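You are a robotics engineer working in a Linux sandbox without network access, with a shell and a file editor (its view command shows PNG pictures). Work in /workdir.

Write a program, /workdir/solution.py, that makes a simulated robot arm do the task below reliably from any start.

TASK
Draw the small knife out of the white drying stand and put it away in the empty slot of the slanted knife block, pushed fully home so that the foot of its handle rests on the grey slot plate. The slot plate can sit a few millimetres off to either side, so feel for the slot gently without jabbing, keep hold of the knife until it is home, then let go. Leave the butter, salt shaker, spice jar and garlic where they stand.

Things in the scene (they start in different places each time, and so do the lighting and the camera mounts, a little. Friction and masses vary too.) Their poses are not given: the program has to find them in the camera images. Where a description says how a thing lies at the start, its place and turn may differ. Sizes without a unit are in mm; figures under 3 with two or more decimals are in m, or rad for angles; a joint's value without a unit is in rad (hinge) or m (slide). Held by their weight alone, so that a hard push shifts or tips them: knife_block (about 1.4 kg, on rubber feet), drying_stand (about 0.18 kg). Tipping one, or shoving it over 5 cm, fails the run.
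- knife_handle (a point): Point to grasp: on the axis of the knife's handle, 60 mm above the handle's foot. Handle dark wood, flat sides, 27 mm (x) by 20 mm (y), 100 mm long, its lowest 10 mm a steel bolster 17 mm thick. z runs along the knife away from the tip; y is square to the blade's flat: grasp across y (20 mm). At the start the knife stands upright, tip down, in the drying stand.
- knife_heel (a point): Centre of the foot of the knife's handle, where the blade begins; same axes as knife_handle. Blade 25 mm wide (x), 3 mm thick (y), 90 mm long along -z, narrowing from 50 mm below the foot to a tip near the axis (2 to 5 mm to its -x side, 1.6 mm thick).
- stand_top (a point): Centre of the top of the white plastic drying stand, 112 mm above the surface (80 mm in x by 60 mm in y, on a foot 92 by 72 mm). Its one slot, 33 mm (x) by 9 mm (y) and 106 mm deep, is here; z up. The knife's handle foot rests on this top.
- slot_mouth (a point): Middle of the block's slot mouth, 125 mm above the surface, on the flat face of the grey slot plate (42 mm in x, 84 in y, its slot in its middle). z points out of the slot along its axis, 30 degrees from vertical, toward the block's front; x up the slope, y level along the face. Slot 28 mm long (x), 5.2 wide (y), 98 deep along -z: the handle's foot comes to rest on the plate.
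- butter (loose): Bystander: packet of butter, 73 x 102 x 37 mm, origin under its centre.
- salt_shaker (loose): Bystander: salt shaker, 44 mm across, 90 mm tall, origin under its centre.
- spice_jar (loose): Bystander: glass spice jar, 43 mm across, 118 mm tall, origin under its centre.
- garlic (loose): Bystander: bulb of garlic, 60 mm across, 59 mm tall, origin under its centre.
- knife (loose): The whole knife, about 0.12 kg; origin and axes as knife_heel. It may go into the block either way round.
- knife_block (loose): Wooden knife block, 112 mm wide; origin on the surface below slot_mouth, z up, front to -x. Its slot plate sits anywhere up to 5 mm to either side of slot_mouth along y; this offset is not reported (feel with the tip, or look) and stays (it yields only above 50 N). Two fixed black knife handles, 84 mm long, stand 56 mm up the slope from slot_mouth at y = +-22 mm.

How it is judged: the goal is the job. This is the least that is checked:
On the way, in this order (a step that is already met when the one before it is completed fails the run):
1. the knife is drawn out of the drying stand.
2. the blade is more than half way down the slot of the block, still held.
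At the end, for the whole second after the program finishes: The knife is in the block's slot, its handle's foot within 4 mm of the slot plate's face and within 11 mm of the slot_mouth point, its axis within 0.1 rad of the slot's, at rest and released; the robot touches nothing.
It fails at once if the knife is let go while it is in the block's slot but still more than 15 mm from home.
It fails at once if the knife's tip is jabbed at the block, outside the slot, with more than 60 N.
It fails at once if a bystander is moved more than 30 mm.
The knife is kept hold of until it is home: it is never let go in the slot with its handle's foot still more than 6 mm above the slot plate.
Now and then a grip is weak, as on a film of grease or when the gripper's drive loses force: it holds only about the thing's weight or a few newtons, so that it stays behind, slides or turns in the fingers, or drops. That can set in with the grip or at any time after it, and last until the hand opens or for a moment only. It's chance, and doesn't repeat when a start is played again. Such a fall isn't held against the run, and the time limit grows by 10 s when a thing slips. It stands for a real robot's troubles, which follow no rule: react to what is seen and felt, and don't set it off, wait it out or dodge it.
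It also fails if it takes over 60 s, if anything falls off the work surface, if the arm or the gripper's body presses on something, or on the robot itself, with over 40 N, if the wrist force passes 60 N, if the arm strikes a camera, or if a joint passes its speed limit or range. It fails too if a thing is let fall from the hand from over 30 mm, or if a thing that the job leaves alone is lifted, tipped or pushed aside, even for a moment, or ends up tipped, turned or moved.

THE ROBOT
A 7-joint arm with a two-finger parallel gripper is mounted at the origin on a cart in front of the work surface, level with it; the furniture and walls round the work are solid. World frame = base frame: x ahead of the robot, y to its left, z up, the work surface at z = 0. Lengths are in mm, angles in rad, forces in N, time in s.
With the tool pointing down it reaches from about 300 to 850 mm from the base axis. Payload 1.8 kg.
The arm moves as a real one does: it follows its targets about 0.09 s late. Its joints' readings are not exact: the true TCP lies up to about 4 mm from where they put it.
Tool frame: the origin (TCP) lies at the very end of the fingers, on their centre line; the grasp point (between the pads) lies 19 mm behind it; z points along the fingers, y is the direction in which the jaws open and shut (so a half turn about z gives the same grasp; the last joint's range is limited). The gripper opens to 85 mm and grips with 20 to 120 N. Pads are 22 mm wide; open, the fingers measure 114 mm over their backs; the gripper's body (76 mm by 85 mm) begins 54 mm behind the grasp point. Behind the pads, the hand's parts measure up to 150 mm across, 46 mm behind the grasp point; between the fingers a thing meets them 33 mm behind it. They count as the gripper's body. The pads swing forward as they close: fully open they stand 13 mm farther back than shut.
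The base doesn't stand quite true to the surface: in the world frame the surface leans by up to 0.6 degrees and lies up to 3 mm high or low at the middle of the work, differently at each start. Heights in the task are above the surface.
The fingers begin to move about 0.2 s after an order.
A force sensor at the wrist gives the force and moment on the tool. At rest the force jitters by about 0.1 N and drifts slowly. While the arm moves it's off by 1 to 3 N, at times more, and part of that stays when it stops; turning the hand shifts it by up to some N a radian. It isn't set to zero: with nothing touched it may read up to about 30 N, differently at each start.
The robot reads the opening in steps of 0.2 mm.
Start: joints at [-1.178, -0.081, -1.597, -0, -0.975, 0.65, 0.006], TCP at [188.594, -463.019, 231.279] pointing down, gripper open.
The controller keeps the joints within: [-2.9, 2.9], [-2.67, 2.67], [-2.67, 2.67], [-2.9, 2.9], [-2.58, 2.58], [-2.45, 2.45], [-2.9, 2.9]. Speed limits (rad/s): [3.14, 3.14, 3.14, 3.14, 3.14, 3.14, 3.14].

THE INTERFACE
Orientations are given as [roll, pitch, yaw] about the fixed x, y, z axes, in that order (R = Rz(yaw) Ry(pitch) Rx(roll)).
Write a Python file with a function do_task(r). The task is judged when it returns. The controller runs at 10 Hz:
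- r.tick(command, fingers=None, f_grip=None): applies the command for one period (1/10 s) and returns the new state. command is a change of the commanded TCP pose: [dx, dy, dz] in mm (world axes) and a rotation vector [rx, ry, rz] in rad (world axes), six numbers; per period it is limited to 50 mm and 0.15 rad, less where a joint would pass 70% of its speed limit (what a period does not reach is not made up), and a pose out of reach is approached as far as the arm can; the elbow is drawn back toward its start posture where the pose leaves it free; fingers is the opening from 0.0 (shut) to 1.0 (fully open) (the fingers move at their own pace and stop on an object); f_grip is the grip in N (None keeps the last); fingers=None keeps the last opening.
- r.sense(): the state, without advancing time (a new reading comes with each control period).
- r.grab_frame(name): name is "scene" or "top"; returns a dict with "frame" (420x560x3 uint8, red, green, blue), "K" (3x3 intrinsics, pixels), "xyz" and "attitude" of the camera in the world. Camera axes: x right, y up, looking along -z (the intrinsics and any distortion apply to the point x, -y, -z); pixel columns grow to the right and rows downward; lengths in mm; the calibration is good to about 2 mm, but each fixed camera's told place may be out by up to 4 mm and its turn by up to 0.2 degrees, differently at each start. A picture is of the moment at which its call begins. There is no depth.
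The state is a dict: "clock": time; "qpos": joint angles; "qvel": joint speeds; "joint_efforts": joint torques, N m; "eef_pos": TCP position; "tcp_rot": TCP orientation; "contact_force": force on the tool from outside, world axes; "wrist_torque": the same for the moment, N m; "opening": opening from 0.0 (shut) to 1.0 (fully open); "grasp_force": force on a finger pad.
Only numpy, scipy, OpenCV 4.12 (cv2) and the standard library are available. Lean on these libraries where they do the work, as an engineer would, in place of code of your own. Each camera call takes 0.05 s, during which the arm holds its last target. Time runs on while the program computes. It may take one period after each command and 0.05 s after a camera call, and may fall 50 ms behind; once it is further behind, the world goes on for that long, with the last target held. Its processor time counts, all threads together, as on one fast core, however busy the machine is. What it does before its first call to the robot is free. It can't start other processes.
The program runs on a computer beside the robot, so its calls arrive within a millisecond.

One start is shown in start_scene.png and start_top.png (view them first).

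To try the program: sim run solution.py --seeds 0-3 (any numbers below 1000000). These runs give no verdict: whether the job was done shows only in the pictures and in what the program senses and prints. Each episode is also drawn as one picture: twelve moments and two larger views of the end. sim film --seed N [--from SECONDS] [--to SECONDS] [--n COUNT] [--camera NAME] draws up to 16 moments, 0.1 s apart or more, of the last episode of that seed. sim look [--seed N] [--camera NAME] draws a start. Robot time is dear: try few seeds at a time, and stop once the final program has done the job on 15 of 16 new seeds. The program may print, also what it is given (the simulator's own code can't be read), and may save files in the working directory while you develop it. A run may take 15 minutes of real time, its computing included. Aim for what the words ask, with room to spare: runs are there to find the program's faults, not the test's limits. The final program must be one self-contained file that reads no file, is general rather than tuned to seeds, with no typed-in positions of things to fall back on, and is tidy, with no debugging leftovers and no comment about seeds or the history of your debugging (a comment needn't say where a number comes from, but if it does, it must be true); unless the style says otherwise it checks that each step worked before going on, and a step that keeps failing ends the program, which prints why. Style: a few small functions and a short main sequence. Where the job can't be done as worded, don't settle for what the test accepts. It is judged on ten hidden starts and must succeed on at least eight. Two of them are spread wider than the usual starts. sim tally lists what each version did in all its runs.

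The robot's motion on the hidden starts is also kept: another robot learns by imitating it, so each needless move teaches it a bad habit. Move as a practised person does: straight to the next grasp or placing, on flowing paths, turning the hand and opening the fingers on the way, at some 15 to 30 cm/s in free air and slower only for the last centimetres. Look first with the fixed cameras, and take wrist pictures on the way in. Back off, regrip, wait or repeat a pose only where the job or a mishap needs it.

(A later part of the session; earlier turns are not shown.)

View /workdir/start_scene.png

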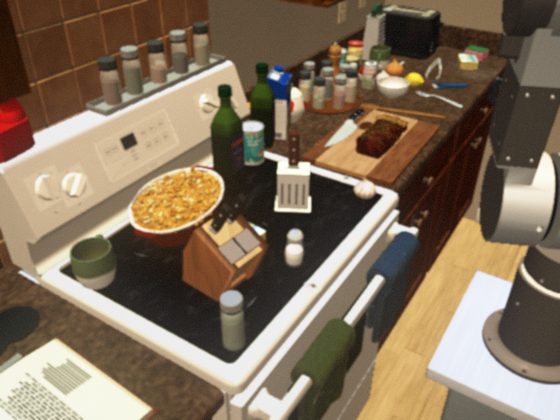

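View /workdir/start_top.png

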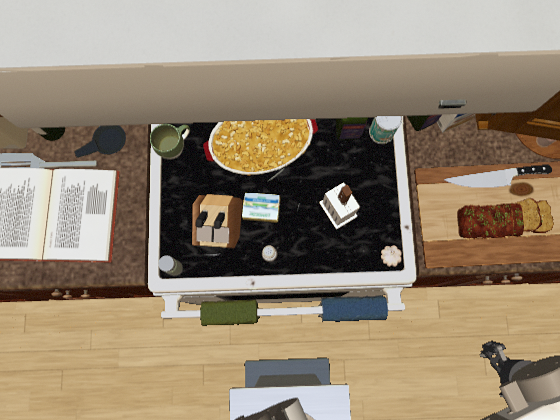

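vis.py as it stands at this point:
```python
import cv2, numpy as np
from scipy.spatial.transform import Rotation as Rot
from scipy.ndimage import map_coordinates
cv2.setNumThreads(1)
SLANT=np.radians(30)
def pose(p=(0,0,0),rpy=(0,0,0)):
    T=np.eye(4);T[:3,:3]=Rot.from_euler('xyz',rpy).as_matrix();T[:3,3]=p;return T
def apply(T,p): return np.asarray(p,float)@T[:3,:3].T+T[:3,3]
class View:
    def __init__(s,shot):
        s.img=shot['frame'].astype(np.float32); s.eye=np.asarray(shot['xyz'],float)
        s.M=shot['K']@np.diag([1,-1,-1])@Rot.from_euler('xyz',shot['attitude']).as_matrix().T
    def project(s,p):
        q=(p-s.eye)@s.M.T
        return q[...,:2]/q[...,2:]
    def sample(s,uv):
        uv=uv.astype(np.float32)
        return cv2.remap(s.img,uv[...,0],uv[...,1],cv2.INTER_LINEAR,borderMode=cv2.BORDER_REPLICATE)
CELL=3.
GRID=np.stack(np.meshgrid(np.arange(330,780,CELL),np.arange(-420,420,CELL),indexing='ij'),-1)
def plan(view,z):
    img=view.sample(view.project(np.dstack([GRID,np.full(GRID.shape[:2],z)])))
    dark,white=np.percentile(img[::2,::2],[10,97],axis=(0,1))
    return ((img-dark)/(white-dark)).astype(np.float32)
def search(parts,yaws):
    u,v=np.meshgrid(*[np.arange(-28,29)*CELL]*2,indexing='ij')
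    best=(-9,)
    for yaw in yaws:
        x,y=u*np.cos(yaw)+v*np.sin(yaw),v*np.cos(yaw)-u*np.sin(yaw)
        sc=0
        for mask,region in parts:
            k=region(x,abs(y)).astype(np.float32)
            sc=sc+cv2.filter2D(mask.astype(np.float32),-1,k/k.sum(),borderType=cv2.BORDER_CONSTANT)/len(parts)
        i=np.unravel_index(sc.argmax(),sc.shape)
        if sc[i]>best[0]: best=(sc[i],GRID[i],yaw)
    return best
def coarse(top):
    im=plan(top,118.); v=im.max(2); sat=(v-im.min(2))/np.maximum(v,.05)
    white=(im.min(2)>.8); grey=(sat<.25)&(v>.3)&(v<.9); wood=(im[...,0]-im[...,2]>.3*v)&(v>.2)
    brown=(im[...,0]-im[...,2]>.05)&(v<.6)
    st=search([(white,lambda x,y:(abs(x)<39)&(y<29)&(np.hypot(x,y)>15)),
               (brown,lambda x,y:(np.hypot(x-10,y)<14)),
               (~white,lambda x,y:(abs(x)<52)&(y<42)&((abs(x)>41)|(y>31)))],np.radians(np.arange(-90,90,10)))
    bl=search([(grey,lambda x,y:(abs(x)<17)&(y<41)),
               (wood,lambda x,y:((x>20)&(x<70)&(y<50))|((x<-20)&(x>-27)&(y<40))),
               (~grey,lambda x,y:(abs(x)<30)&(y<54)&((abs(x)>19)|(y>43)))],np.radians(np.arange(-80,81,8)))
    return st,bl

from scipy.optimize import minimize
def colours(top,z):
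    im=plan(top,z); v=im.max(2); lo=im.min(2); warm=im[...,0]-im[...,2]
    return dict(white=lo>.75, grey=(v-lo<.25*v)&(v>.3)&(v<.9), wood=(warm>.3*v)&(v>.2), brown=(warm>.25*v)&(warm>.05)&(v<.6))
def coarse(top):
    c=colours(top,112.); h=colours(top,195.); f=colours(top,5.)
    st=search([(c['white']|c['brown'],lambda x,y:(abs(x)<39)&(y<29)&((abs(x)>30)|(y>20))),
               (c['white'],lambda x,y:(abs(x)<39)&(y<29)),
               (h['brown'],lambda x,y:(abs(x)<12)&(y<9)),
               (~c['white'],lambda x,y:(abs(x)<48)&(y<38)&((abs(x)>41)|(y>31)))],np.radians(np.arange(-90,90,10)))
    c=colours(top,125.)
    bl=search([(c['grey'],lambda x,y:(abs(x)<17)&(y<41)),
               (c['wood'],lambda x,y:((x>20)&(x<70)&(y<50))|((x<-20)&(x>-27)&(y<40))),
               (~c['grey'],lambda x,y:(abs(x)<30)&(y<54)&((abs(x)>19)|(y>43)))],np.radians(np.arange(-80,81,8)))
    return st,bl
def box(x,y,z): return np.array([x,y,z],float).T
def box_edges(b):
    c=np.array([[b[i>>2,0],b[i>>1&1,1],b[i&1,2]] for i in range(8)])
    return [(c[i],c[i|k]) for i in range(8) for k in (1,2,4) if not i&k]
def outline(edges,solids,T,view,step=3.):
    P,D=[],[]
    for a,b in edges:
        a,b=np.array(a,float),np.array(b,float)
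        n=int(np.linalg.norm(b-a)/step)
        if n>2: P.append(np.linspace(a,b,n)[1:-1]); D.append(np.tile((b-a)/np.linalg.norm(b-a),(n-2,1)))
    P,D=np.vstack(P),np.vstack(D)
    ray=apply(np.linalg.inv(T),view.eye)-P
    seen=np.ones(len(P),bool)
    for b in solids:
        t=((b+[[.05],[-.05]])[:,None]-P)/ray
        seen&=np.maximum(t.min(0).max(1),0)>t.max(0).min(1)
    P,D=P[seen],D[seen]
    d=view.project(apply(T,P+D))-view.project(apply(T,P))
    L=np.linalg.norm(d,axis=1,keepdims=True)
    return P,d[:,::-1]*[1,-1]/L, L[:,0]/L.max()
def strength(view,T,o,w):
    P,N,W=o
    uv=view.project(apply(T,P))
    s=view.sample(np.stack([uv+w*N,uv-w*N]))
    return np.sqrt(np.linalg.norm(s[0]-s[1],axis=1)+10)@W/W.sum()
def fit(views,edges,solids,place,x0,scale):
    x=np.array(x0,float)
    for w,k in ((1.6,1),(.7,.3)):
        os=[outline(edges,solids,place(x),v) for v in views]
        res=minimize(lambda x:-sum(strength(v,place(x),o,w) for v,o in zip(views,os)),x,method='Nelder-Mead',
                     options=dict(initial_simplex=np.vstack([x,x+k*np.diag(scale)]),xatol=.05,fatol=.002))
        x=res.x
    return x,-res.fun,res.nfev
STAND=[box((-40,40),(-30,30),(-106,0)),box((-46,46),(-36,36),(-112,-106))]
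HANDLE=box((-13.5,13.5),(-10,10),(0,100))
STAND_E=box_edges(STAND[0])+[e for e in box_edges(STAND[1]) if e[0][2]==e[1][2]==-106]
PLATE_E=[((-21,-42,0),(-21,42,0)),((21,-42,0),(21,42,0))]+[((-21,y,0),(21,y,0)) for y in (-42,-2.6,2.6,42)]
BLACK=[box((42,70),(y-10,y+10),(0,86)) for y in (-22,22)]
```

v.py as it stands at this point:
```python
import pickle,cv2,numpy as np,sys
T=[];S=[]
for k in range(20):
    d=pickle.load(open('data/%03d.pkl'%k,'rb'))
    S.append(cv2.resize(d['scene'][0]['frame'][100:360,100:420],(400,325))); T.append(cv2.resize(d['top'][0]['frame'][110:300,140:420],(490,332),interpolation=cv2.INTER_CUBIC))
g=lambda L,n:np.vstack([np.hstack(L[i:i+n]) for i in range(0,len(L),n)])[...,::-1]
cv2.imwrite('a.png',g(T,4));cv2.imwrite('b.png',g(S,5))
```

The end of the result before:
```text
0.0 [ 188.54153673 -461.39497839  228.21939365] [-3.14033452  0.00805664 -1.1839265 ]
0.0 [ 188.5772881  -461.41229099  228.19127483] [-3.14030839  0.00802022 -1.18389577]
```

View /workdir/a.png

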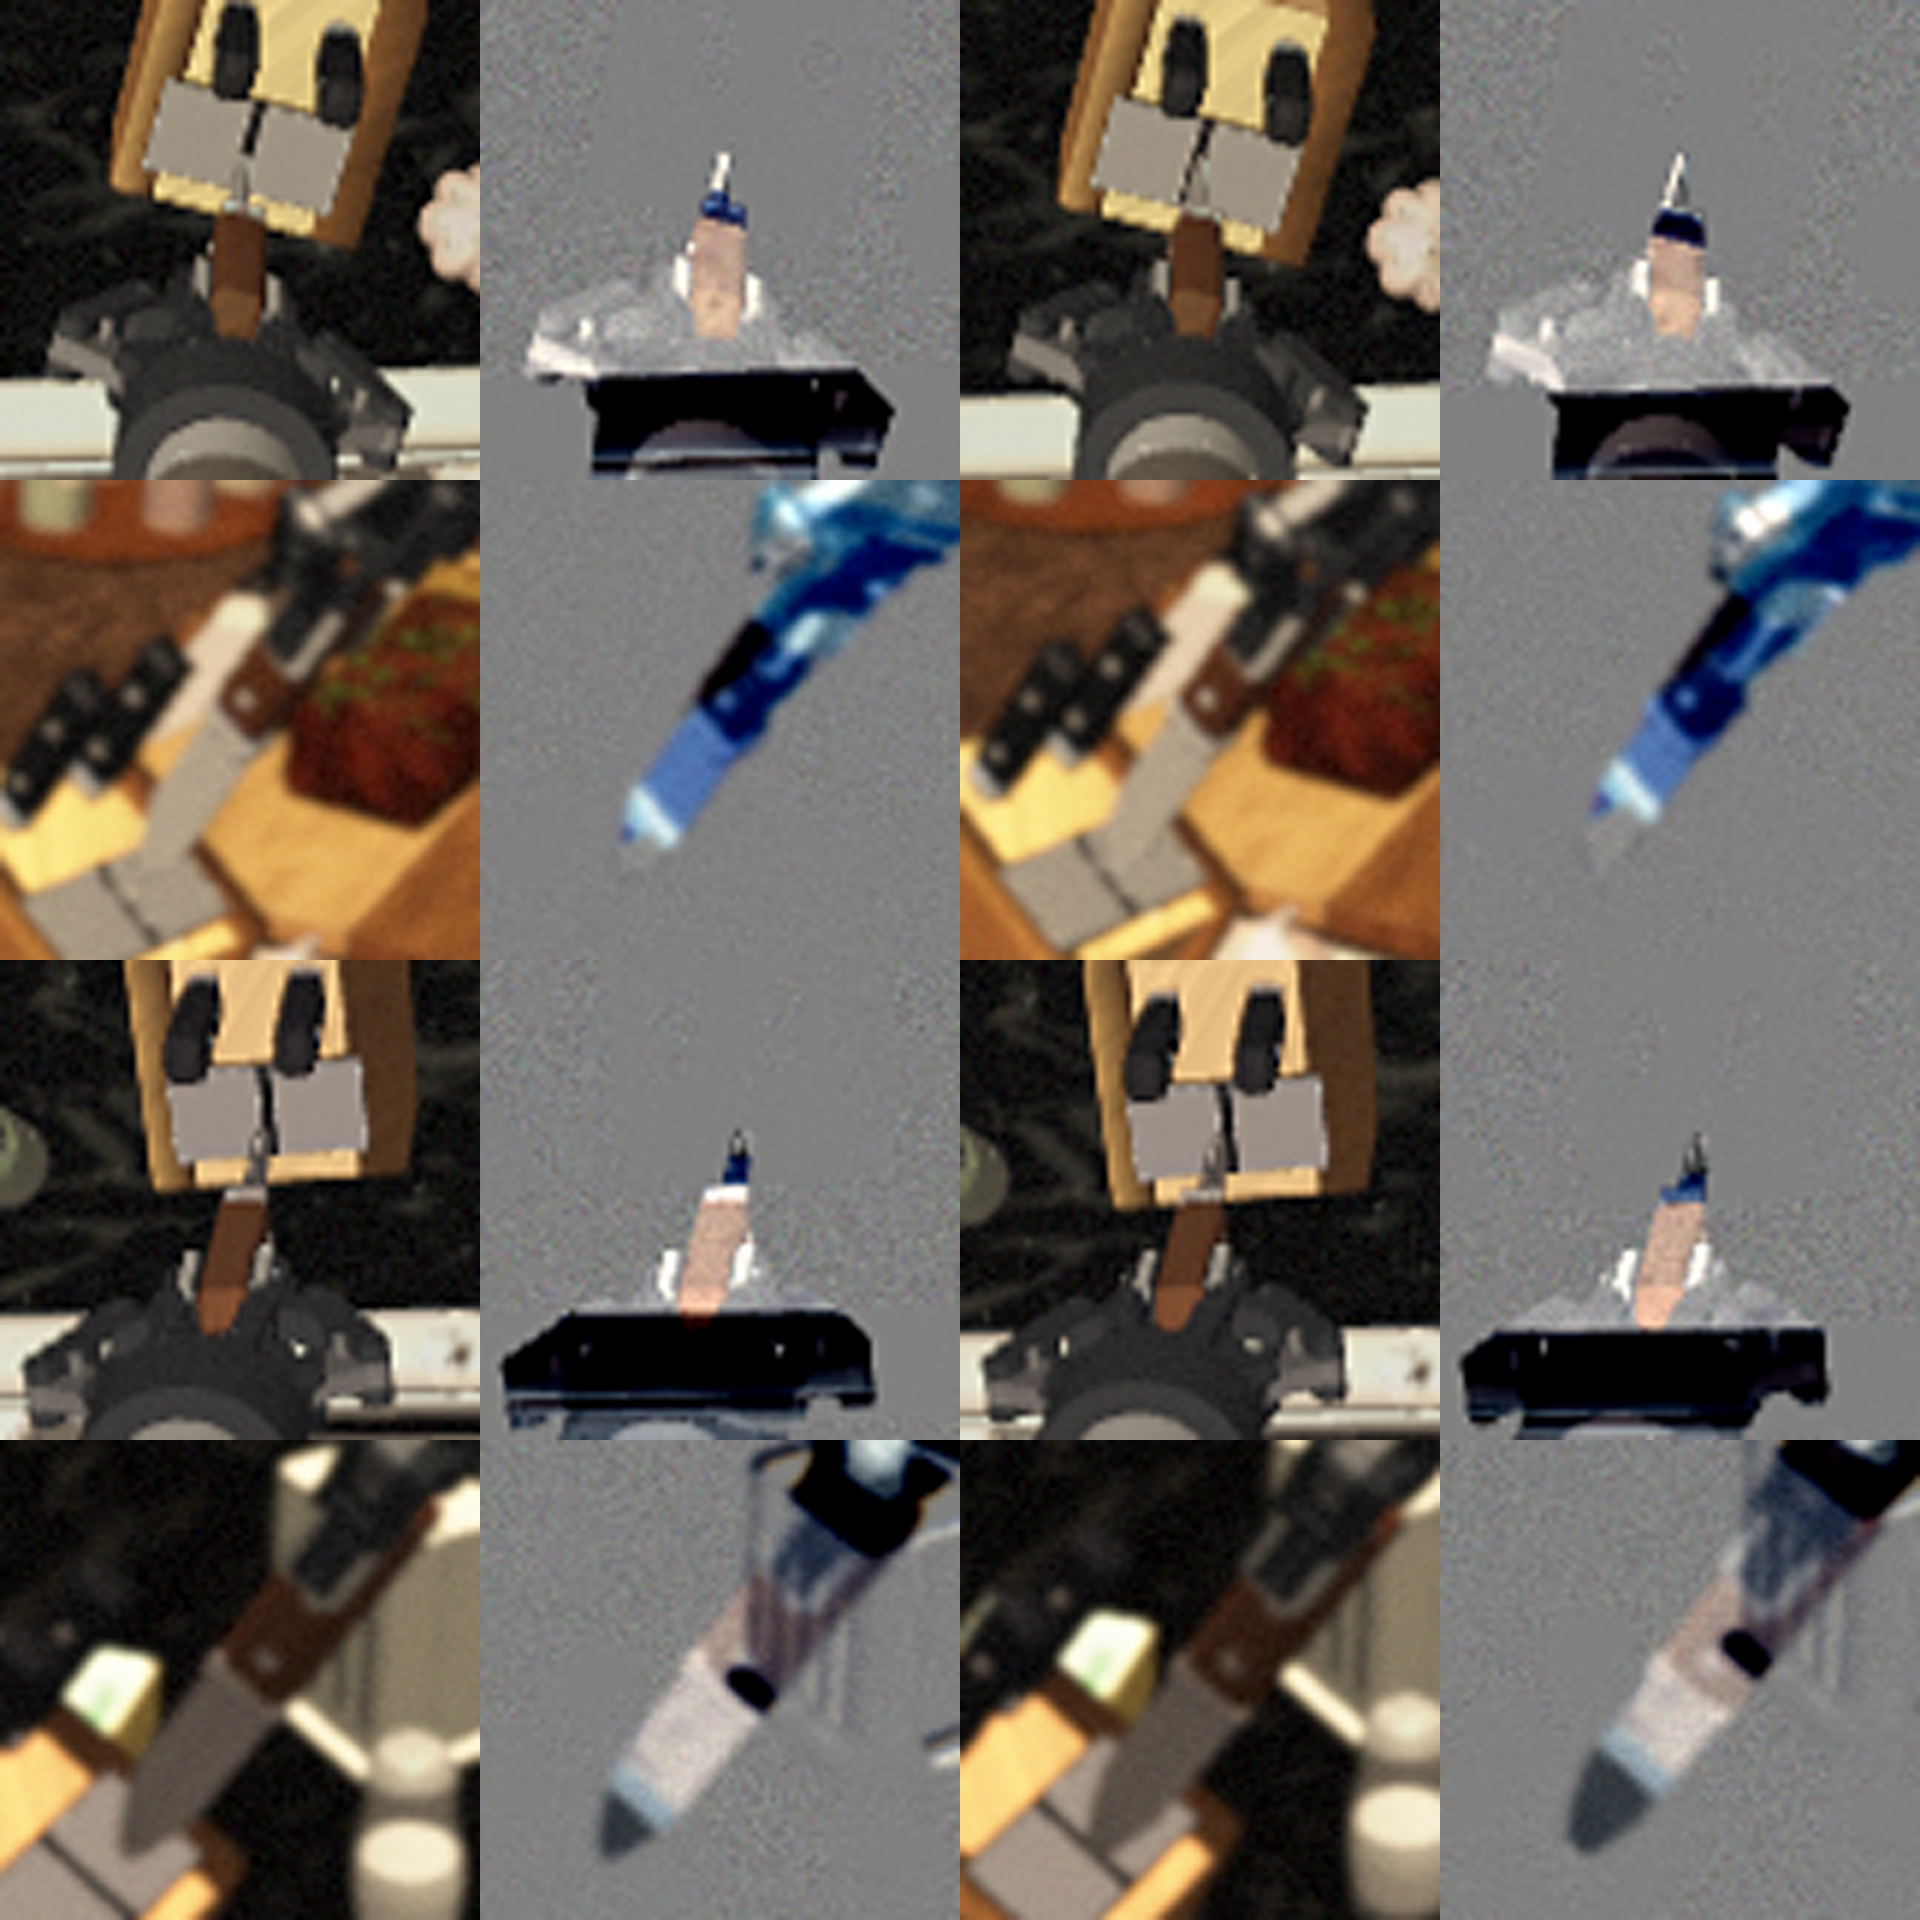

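```bash
cd /workdir; cat > part_vis.py <<'E'
"""Move the small knife from the drying stand into the empty slot of the knife block.

Poses are 4x4 matrices in mm. The two fixed cameras find the stand and the slot plate, then
measure the held knife against the plate, which cancels the cameras' and the arm's errors.
The wrist force guides the blade down the slot.
"""
from itertools import product

import cv2
import numpy as np
from scipy.interpolate import BSpline
from scipy.optimize import minimize
from scipy.spatial.transform import Rotation

cv2.setNumThreads(1)
inv, norm = np.linalg.inv, np.linalg.norm


class Failure(Exception):
    """A step that cannot be completed."""


# ---------------------------------------------------------------- geometry

def pose(xyz=(0, 0, 0), rpy=(0, 0, 0)):
    T = np.eye(4)
    T[:3, :3] = Rotation.from_euler("xyz", rpy).as_matrix()
    T[:3, 3] = xyz
    return T


def along(T, z):
    return T @ pose((0, 0, z))


def apply(T, points):
    return points @ T[:3, :3].T + T[:3, 3]


def turn(a, b):
    """Rotation vector, in world axes, from pose a to pose b."""
    return Rotation.from_matrix(b[:3, :3] @ a[:3, :3].T).as_rotvec()


def moved(T, twist):
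    """Pose T shifted and turned by six numbers in world axes."""
    out = T.copy()
    out[:3, 3] += twist[:3]
    out[:3, :3] = Rotation.from_rotvec(twist[3:]).as_matrix() @ T[:3, :3]
    return out


def between(a, b):
    return np.r_[b[:3, 3] - a[:3, 3], turn(a, b)]


def box(xs, ys, zs):
    return np.array(list(product(xs, ys, zs)), float)


# Models are lists of convex parts, each given by its corners; later parts hide earlier ones.
STAND_HEIGHT, SLOT_HEIGHT, SLANT, BLADE_LENGTH = 112, 125, np.radians(30), 90
STAND = [box((-46, 46), (-36, 36), (-112, -106)), box((-40, 40), (-30, 30), (-106, 0)),
         box((-40, 40), (-30, 30), [0])]
PLATE = [box((-21, 21), (-42, -2.6), [0]), box((-21, 21), (2.6, 42), [0])]
BLACK_HANDLES = [box((42, 70), (y - 10, y + 10), (0, 86)) for y in (-22, 22)]
BLADE = np.vstack([box((-12.5, 12.5), (-1.5, 1.5), (-50, 0)), box((-9, 9), (-1, 1), [-70]),
                   box((-3, 3), (-.8, .8), [-BLADE_LENGTH])])
HANDLE = np.vstack([box((-13.5, 13.5), (-5, 5), (10, 100)), box((-8.5, 8.5), (-10, 10), (10, 100))])
KNIFE = [BLADE, HANDLE]


# ---------------------------------------------------------------- vision

class View:
    """One picture with its camera; `before` is the same camera's first picture."""

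    def __init__(self, shot, before=None):
        self.image, self.before = shot["frame"].astype(np.float32), before
        self.eye = np.array(shot["xyz"], float) if before is None else before.eye
        self.matrix = shot["K"] @ np.diag([1, -1, -1]) @ pose(rpy=shot["attitude"])[:3, :3].T

    def project(self, points):
        q = (points - self.eye) @ self.matrix.T
        return (q[..., :2] / q[..., 2:]).astype(np.float32)

    def sample(self, pixels):
        return cv2.remap(self.image, pixels, None, cv2.INTER_LINEAR)


def outline(view, parts, T, screens=()):
    """Points on a model's visible silhouettes, with their normals in the picture."""
    hulls = [cv2.convexHull(view.project(p))[:, 0] for p in [*(apply(T, p) for p in parts), *screens]]
    points, normals = [], []
    for i, part in enumerate(parts):
        pixels = view.project(apply(T, part))
        ring = cv2.convexHull(pixels, returnPoints=False)[:, 0]
        for a, b in zip(ring, np.roll(ring, 1)):
            edge = pixels[b] - pixels[a]
            count = int(norm(edge) / 1.5)
            for u in (np.arange(count) + .5) / max(count, 1):
                pixel = (pixels[a] + u * edge).tolist()
                if all(cv2.pointPolygonTest(h, pixel, True) < -.3 for h in hulls[i + 1:]):
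                    points.append(part[a] + u * (part[b] - part[a]))
                    normals.append(edge[::-1] * (1, -1) / norm(edge))
    return np.reshape(points, (-1, 3)), np.float32(normals).reshape(-1, 2)


def contrast(view, edges, poses, width):
    """Colour step across each outline point, per pose; steps seen before do not count."""
    points, normals = edges
    pixels = view.project(points @ poses[:, :3, :3].transpose(0, 2, 1) + poses[:, None, :3, 3])
    one, other = pixels + width * normals, pixels - width * normals
    step = view.sample(one) - view.sample(other)
    size = np.einsum("ijk,ijk->ij", step, step)
    if view.before is not None:
        step -= view.before.sample(one) - view.before.sample(other)
        size = np.minimum(size, np.einsum("ijk,ijk->ij", step, step))
    return np.sqrt(np.sqrt(size + 100))


def fit(views, parts, place, guesses, steps, screens=lambda view: ()):
    """Fit the model at pose place(x) to the pictures' edges; returns x and the mean contrast."""
    def scores(xs, width):
        poses = np.array([place(x) for x in xs])
        return np.hstack([contrast(v, e, poses, width) for v, e in zip(views, edges)]).mean(1)

    x = np.mean(guesses, axis=0)
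    edges = [outline(v, parts, place(x), screens(v)) for v in views]
    x = np.array(guesses[scores(guesses, 2.).argmax()], float)
    for width, reach in ((1.6, 1), (.7, .3)):
        edges = [outline(v, parts, place(x), screens(v)) for v in views]
        best = minimize(lambda x: -scores([x], width)[0], x, method="Nelder-Mead", options=dict(
            initial_simplex=np.vstack([x, x + reach * np.diag(steps)]), xatol=.1, fatol=.005))
        x = best.x
    return x, -best.fun
E
cat > t2.py <<'E'
from part_vis import *
import pickle,glob,time
np.set_printoptions(precision=2,suppress=True,linewidth=200)
GRIP=pose((0,0,55),(np.pi,0,0))
rows=[]
for f in glob.glob('e1/*'):
  res,log,pics=pickle.load(open(f,'rb'))
  B=res[1][0]; first=[View(pics[0][2][n]) for n in ('top','scene')]
  for v,T in zip(first,res[1][1:]): v.eye+=B[:3,3]-T[:3,3]
  for name,s,sh in pics[5:]:
    views=[View(sh[n],b) for n,b in zip(('top','scene'),first)]
    M=pose(s['eef_pos'],s['tcp_rot']); K=M@inv(GRIP)
    pl=lambda x:K@pose(x[:3],(0,x[3]/100,0))
    def scr(v):
        y=np.sign(apply(inv(M),v.eye)[1]); return [apply(M,box((-11,11),(y*10,y*24),(-60,0)))] if v is views[1] else []
    t=time.time();x,sc=fit(views,KNIFE,pl,list(product(range(-12,13,4),range(-12,13,4),range(-8,9,4),[0])),[2,2,2,2],scr)
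    print(name,x,'%.2f'%sc,'tip',apply(inv(B)@pl(x),np.array([0,0,-90.])),'%.3f'%(time.time()-t),[contrast(v,outline(v,KNIFE,pl(x),scr(v)),pl(x)[None],.7).mean() for v in views])
    row=[]
    for v in views:
        uv=v.project(pl(x)[:3,3]).astype(int); im=cv2.resize(v.image[uv[1]-40:uv[1]+40,uv[0]-40:uv[0]+40],None,fx=6,fy=6,interpolation=cv2.INTER_CUBIC)
        for q in (v.project(apply(pl(x),outline(v,KNIFE,pl(x),scr(v))[0]))-uv+40.5)*6: cv2.circle(im,(int(q[0]),int(q[1])),1,(0,255,0),-1)
        row.append(im)
    rows.append(np.hstack(row))
cv2.imwrite('a.png',np.hstack([np.vstack(rows[:4]),np.vstack(rows[4:])])[...,::-1].clip(0,255).astype('u1'))
E
python3 t2.py
```

View /workdir/a.png

```text
hover [2.78 5.54 0.38 0.89] 6.46 tip [ 4.82  3.82 22.78] 0.018 [np.float32(6.4414387), np.float32(6.484952)]
side [2.2  5.68 2.6  2.65] 6.83 tip [ 2.34 18.05 14.61] 0.018 [np.float32(6.9093575), np.float32(6.7142158)]
touch [1.96 5.66 2.21 1.62] 6.95 tip [ 3.84 18.21  2.21] 0.017 [np.float32(6.935325), np.float32(6.8539624)]
end [2.87 5.29 3.01 0.66] 6.46 tip [ 5.01 -0.22  5.51] 0.017 [np.float32(6.7631245), np.float32(6.1986494)]
hover [-4.13  0.64 -1.32  2.09] 7.01 tip [-3.73 -0.51 21.19] 0.020 [np.float32(7.1187873), np.float32(6.94972)]
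side [-3.96  0.52 -0.14  2.19] 6.45 tip [-4.54 12.42 11.35] 0.016 [np.float32(7.037216), np.float32(6.172839)]
touch [-4.19 -0.1  -0.94  1.48] 6.48 tip [-2.53 12.14  2.63] 0.019 [np.float32(7.0333643), np.float32(6.1710005)]
end [-4.18  0.96 -1.12  1.19] 6.68 tip [-2.95  2.6   3.7 ] 0.017 [np.float32(6.8143735), np.float32(6.6137404)]
```

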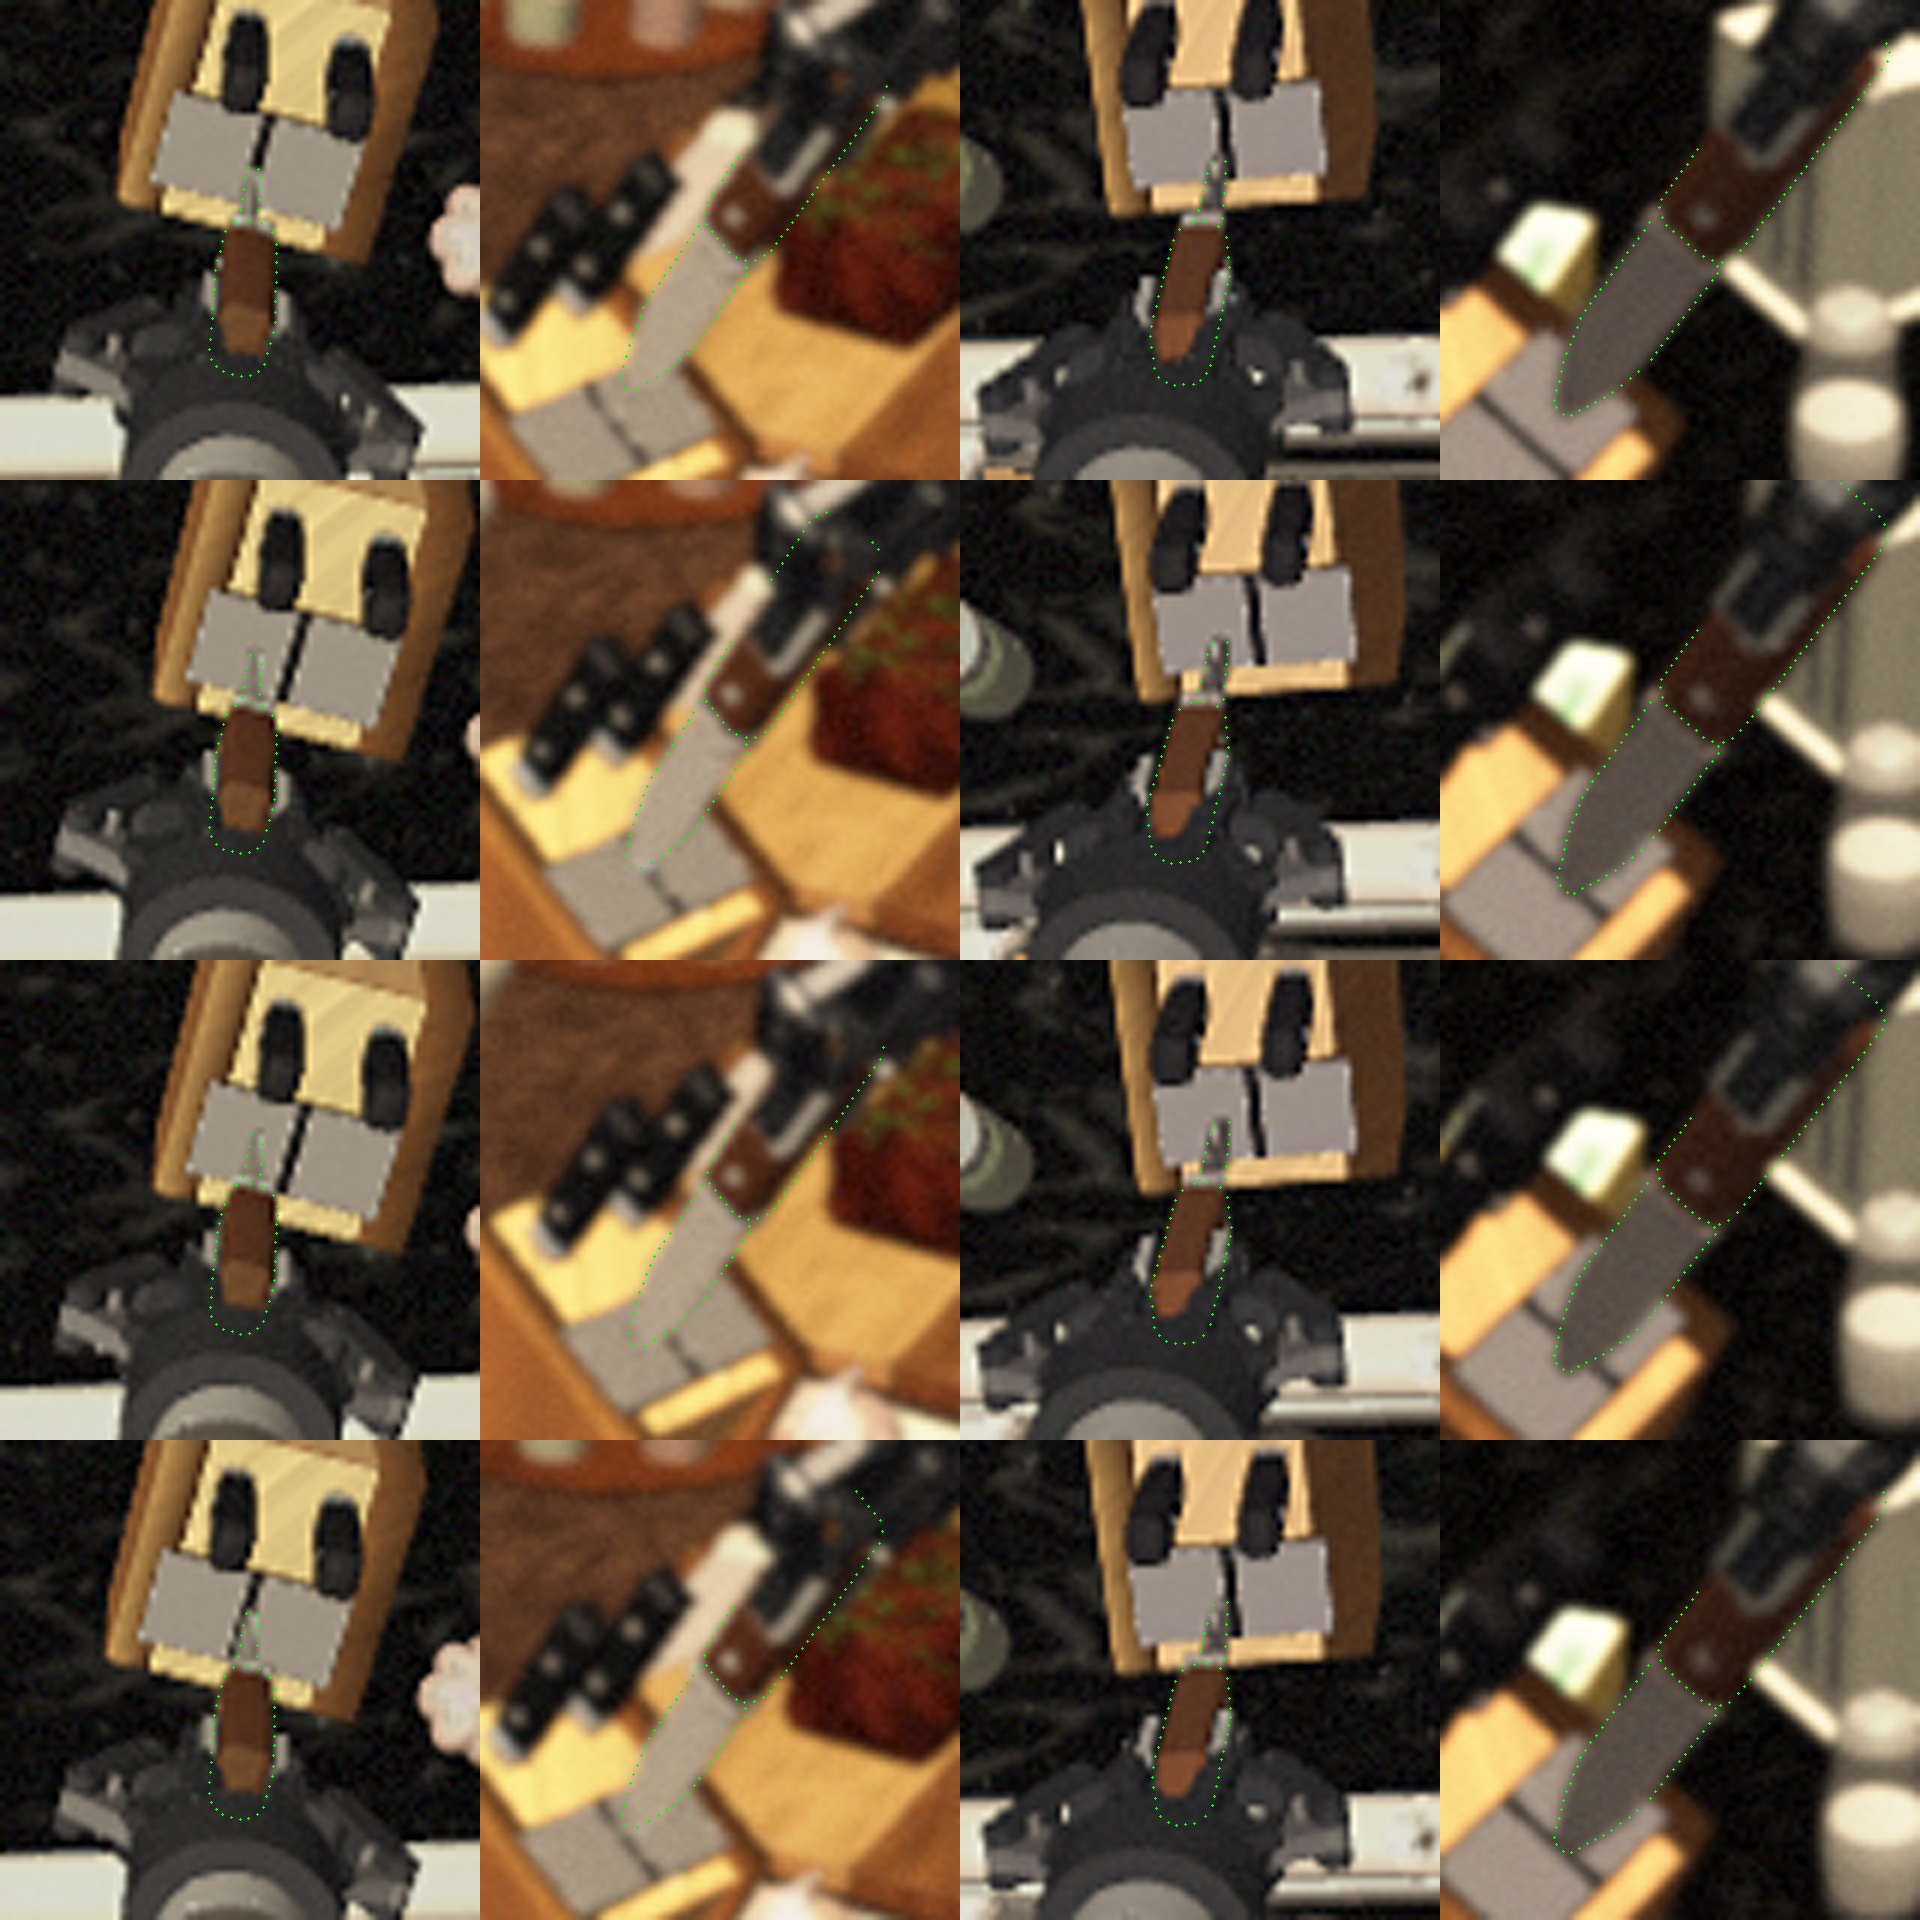

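```bash
cd /workdir; cat > part_find.py <<'E'


CELL = 4.
PLAN = np.stack(np.meshgrid(np.arange(330, 780, CELL), np.arange(-420, 420, CELL), indexing="ij"), -1)


def colour_maps(view, z):
    """Colour classes over the work area, as seen on the level plane at height z."""
    image = view.sample(view.project(np.dstack([PLAN, np.full(PLAN.shape[:2], z)])))
    dark, light = np.percentile(image[::2, ::2], [10, 97], axis=(0, 1))
    image = (image - dark) / (light - dark)
    high, low, warm = image.max(2), image.min(2), image[..., 0] - image[..., 2]
    return dict(white=low > .75, grey=(low > .75 * high) & (high > .3) & (high < .9),
                wood=(warm > .3 * high) & (high > .2),
                brown=(warm > .25 * high) & (warm > .05) & (high < .6))


def match(name, regions):
    """Place and yaw at which each colour map best fills its region(x, |y|)."""
    u, v = np.mgrid[-21:22, -21:22] * CELL
    found = []
    for yaw in np.radians(np.arange(-90, 90, 10)):
        x, y = u * np.cos(yaw) + v * np.sin(yaw), abs(v * np.cos(yaw) - u * np.sin(yaw))
        score = np.mean([cv2.filter2D(np.float32(mask), -1, region(x, y) / region(x, y).sum(),
                                      borderType=cv2.BORDER_CONSTANT) for mask, region in regions], 0)
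        found.append((score.max(), *PLAN.reshape(-1, 2)[score.argmax()], yaw))
    score, *place = max(found)
    if score < .7:
        raise Failure(f"cannot find the {name}")
    return place


def locate(views, parts, hiding, rough, height, pitch):
    """Pose of a standing thing from both cameras, and where each camera alone puts it."""
    def place(x):
        return pose((x[0], x[1], height), (0, pitch, x[2] / 50))

    x, seen = np.multiply(rough, (1, 1, 50)), []
    for view, shifts, turns in zip(views, (range(-3, 4, 3), range(-20, 21, 4)), (range(-9, 10, 3), [0])):
        screens = [apply(place(x), part) for part in hiding]
        x, _ = fit([view], parts, place, x + box(shifts, shifts, turns), (2, 2, 3), lambda _: screens)
        seen.append(place(x))
    # Least squares over the two lines of sight and, a little firmer, the known height.
    rays = [(T[:3, 3] - view.eye) / norm(T[:3, 3] - view.eye) for T, view in zip(seen, views)]
    weights = [np.eye(3) - np.outer(ray, ray) for ray in rays] + [np.diag([0, 0, 2.])]
    best = seen[0].copy()
    best[:3, 3] = np.linalg.solve(sum(weights), sum(w @ T[:3, 3] for w, T in zip(weights, seen + seen[:1])))
    return best, seen


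def survey(r):
    """Find the stand's top and the slot's mouth; the views returned agree exactly at the slot."""
    views = [View(r.grab_frame(name)) for name in CAMERAS]
    rim, butt, face = (colour_maps(views[0], z) for z in (STAND_HEIGHT, STAND_HEIGHT + 83, SLOT_HEIGHT))
    rough = match("drying stand with the knife", [
        (rim["white"] | rim["brown"], lambda x, y: (abs(x) < 39) & (y < 29) & ((abs(x) > 30) | (y > 20))),
        (rim["white"], lambda x, y: (abs(x) < 39) & (y < 29)),
        (~rim["white"], lambda x, y: (abs(x) < 48) & (y < 38) & ((abs(x) > 41) | (y > 31))),
        (butt["brown"], lambda x, y: (abs(x) < 12) & (y < 9))])
    stand, _ = locate(views, STAND, [HANDLE], rough, STAND_HEIGHT, 0)
    rough = match("slot plate", [
        (face["grey"], lambda x, y: (abs(x) < 17) & (y < 41)),
        (~face["grey"], lambda x, y: (abs(x) < 30) & (y < 54) & ((abs(x) > 19) | (y > 43))),
        (face["wood"], lambda x, y: (y < 46) & (abs(x) > 20) & (x > -27) & (x < 70))])
    slot, seen = locate(views, PLATE, BLACK_HANDLES, rough, SLOT_HEIGHT, -SLANT)
    for view, T in zip(views, seen):
        view.eye += slot[:3, 3] - T[:3, 3]
    return stand, slot, views
E
sed -i 's/^inv, norm = .*/&\nCAMERAS = ("top", "scene")/' part_vis.py
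cat part_vis.py part_find.py > pv.py; cat > t3.py <<'E'
from pv import *
import pv,pickle,time
np.set_printoptions(precision=2,suppress=True,linewidth=200)
class R:
    def __init__(s,d): s.d=d
    def grab_frame(s,n): return s.d[n][0]
L=pv.locate
def loc(*a):
    b,s=L(*a); y=[np.arctan2(T[1,0],T[0,0]) for T in s]; print(b[:3,3],'d',s[1][:2,3]-s[0][:2,3],'yaw %.3f %.3f rough %.2f'%(y[0],y[1]-y[0],a[3][2]-y[0]),end=' | '); return b,s
pv.locate=loc
for k in range(20):
    t=time.time(); survey(R(pickle.load(open('data/%03d.pkl'%k,'rb')))); print('%.2f'%(time.time()-t))
E
python3 t3.py
```

```text
[613.79 -96.24 112.16] d [ 3.39 -0.22] yaw -0.110 -0.019 rough -0.06 | [536.45 172.18 125.26] d [ 3.38 -0.61] yaw 0.322 -0.013 rough 0.03 | 0.17
[ 583.81 -127.38  111.74] d [2.62 2.99] yaw -0.412 0.016 rough 0.06 | [522.21 165.08 124.66] d [5.98 4.72] yaw 0.279 -0.226 rough -0.10 | 0.16
[619.05 203.   112.2 ] d [-6.79 -4.22] yaw 0.275 0.000 rough -0.10 | [ 550.79 -183.7   124.6 ] d [-13.82  -1.  ] yaw -0.344 -0.055 rough -0.00 | 0.17
[639.34 222.98 110.87] d [-7.7   5.05] yaw -0.530 -0.007 rough 0.01 | [ 529.15 -165.92  123.3 ] d [-1.14 13.81] yaw -0.282 -0.003 rough -0.07 | 0.17
[ 550.07 -209.15  112.24] d [ 4.26 -0.84] yaw -0.547 0.004 rough 0.02 | [526.42 165.24 125.62] d [ 3.6 -3.2] yaw -0.100 -0.035 rough -0.07 | 0.16
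[566.88 189.5  112.7 ] d [ 8.64 -1.85] yaw -0.197 -0.000 rough 0.02 | [ 549.46 -166.41  126.51] d [ 9.79 -9.67] yaw -0.227 -0.030 rough 0.05 | 0.17
[ 598.72 -204.97  111.76] d [-2.77  1.18] yaw 0.385 -0.011 rough -0.04 | [529.65 195.26 125.52] d [ 6.39 -1.06] yaw -0.079 -0.111 rough -0.10 | 0.17
[571.38 106.84 113.41] d [ 4.29 -8.85] yaw -0.393 0.016 rough 0.04 | [ 562.45 -151.21  127.48] d [ 12.75 -16.73] yaw -0.279 0.031 rough -0.07 | 0.17
[630.79 211.55 112.52] d [ 1.36 -3.27] yaw 0.403 -0.005 rough -0.05 | [ 573.62 -177.3   124.9 ] d [-2.45  0.08] yaw -0.240 -0.004 rough 0.07 | 0.17
[583.8  189.8  112.61] d [ 2.39 -3.51] yaw -0.539 0.002 rough 0.02 | [ 527.34 -176.52  125.51] d [ 0.65 -4.13] yaw -0.097 0.009 rough -0.08 | 0.16
[641.84 191.07 111.36] d [0.1  4.68] yaw -0.445 0.023 rough -0.08 | [ 521.75 -161.15  124.15] d [-0.87  6.88] yaw -0.330 0.003 rough -0.02 | 0.16
[ 641.16 -247.71  111.18] d [-6.64  5.53] yaw 0.499 0.015 rough 0.02 | [562.08 204.2  124.08] d [-7.39  3.91] yaw 0.197 0.002 rough -0.02 | 0.17
[ 556.55 -147.07  113.02] d [ 1.49 -7.99] yaw -0.459 -0.006 rough -0.06 | [530.36 152.77 125.83] d [ 6.6  -3.73] yaw -0.236 0.034 rough 0.06 | 0.17
[ 582.07 -243.31  112.12] d [-8.47 -3.61] yaw -0.595 -0.004 rough 0.07 | [524.17 200.92 125.43] d [-2.92 -4.15] yaw -0.040 -0.123 rough -0.13 | 0.17
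[627.47 -63.49 112.47] d [ 3.42 -2.8 ] yaw 0.263 -0.010 rough -0.09 | [547.4  180.37 125.34] d [13.36  2.46] yaw 0.267 -0.015 rough -0.09 | 0.17
[645.45  47.38 111.66] d [-6.37  0.48] yaw -0.188 -0.000 rough 0.01 | [ 551.02 -128.27  124.86] d [1.98 1.81] yaw -0.317 -0.001 rough -0.03 | 0.16
[ 623.07 -251.55  110.84] d [ 0.42 10.35] yaw 0.427 0.005 rough 0.10 | [552.39 203.89 124.65] d [12.35  7.62] yaw -0.106 -0.008 rough -0.07 | 0.17
[535.44 110.74 112.64] d [ 8.08 -1.71] yaw 0.131 0.000 rough 0.04 | [ 566.38 -176.89  124.94] d [5.64 2.34] yaw -0.092 -0.016 rough -0.08 | 0.17
[ 630.13 -182.78  112.62] d [-2.35 -5.79] yaw 0.096 -0.025 rough 0.08 | [569.74 181.19 125.55] d [-0.23 -3.98] yaw -0.433 0.136 rough 0.08 | 0.17
[ 618.66 -121.09  112.47] d [-2.73 -4.61] yaw 0.045 -0.001 rough -0.05 | [533.18 190.12 125.53] d [-0.33 -3.86] yaw -0.483 0.200 rough 0.13 | 0.17
```

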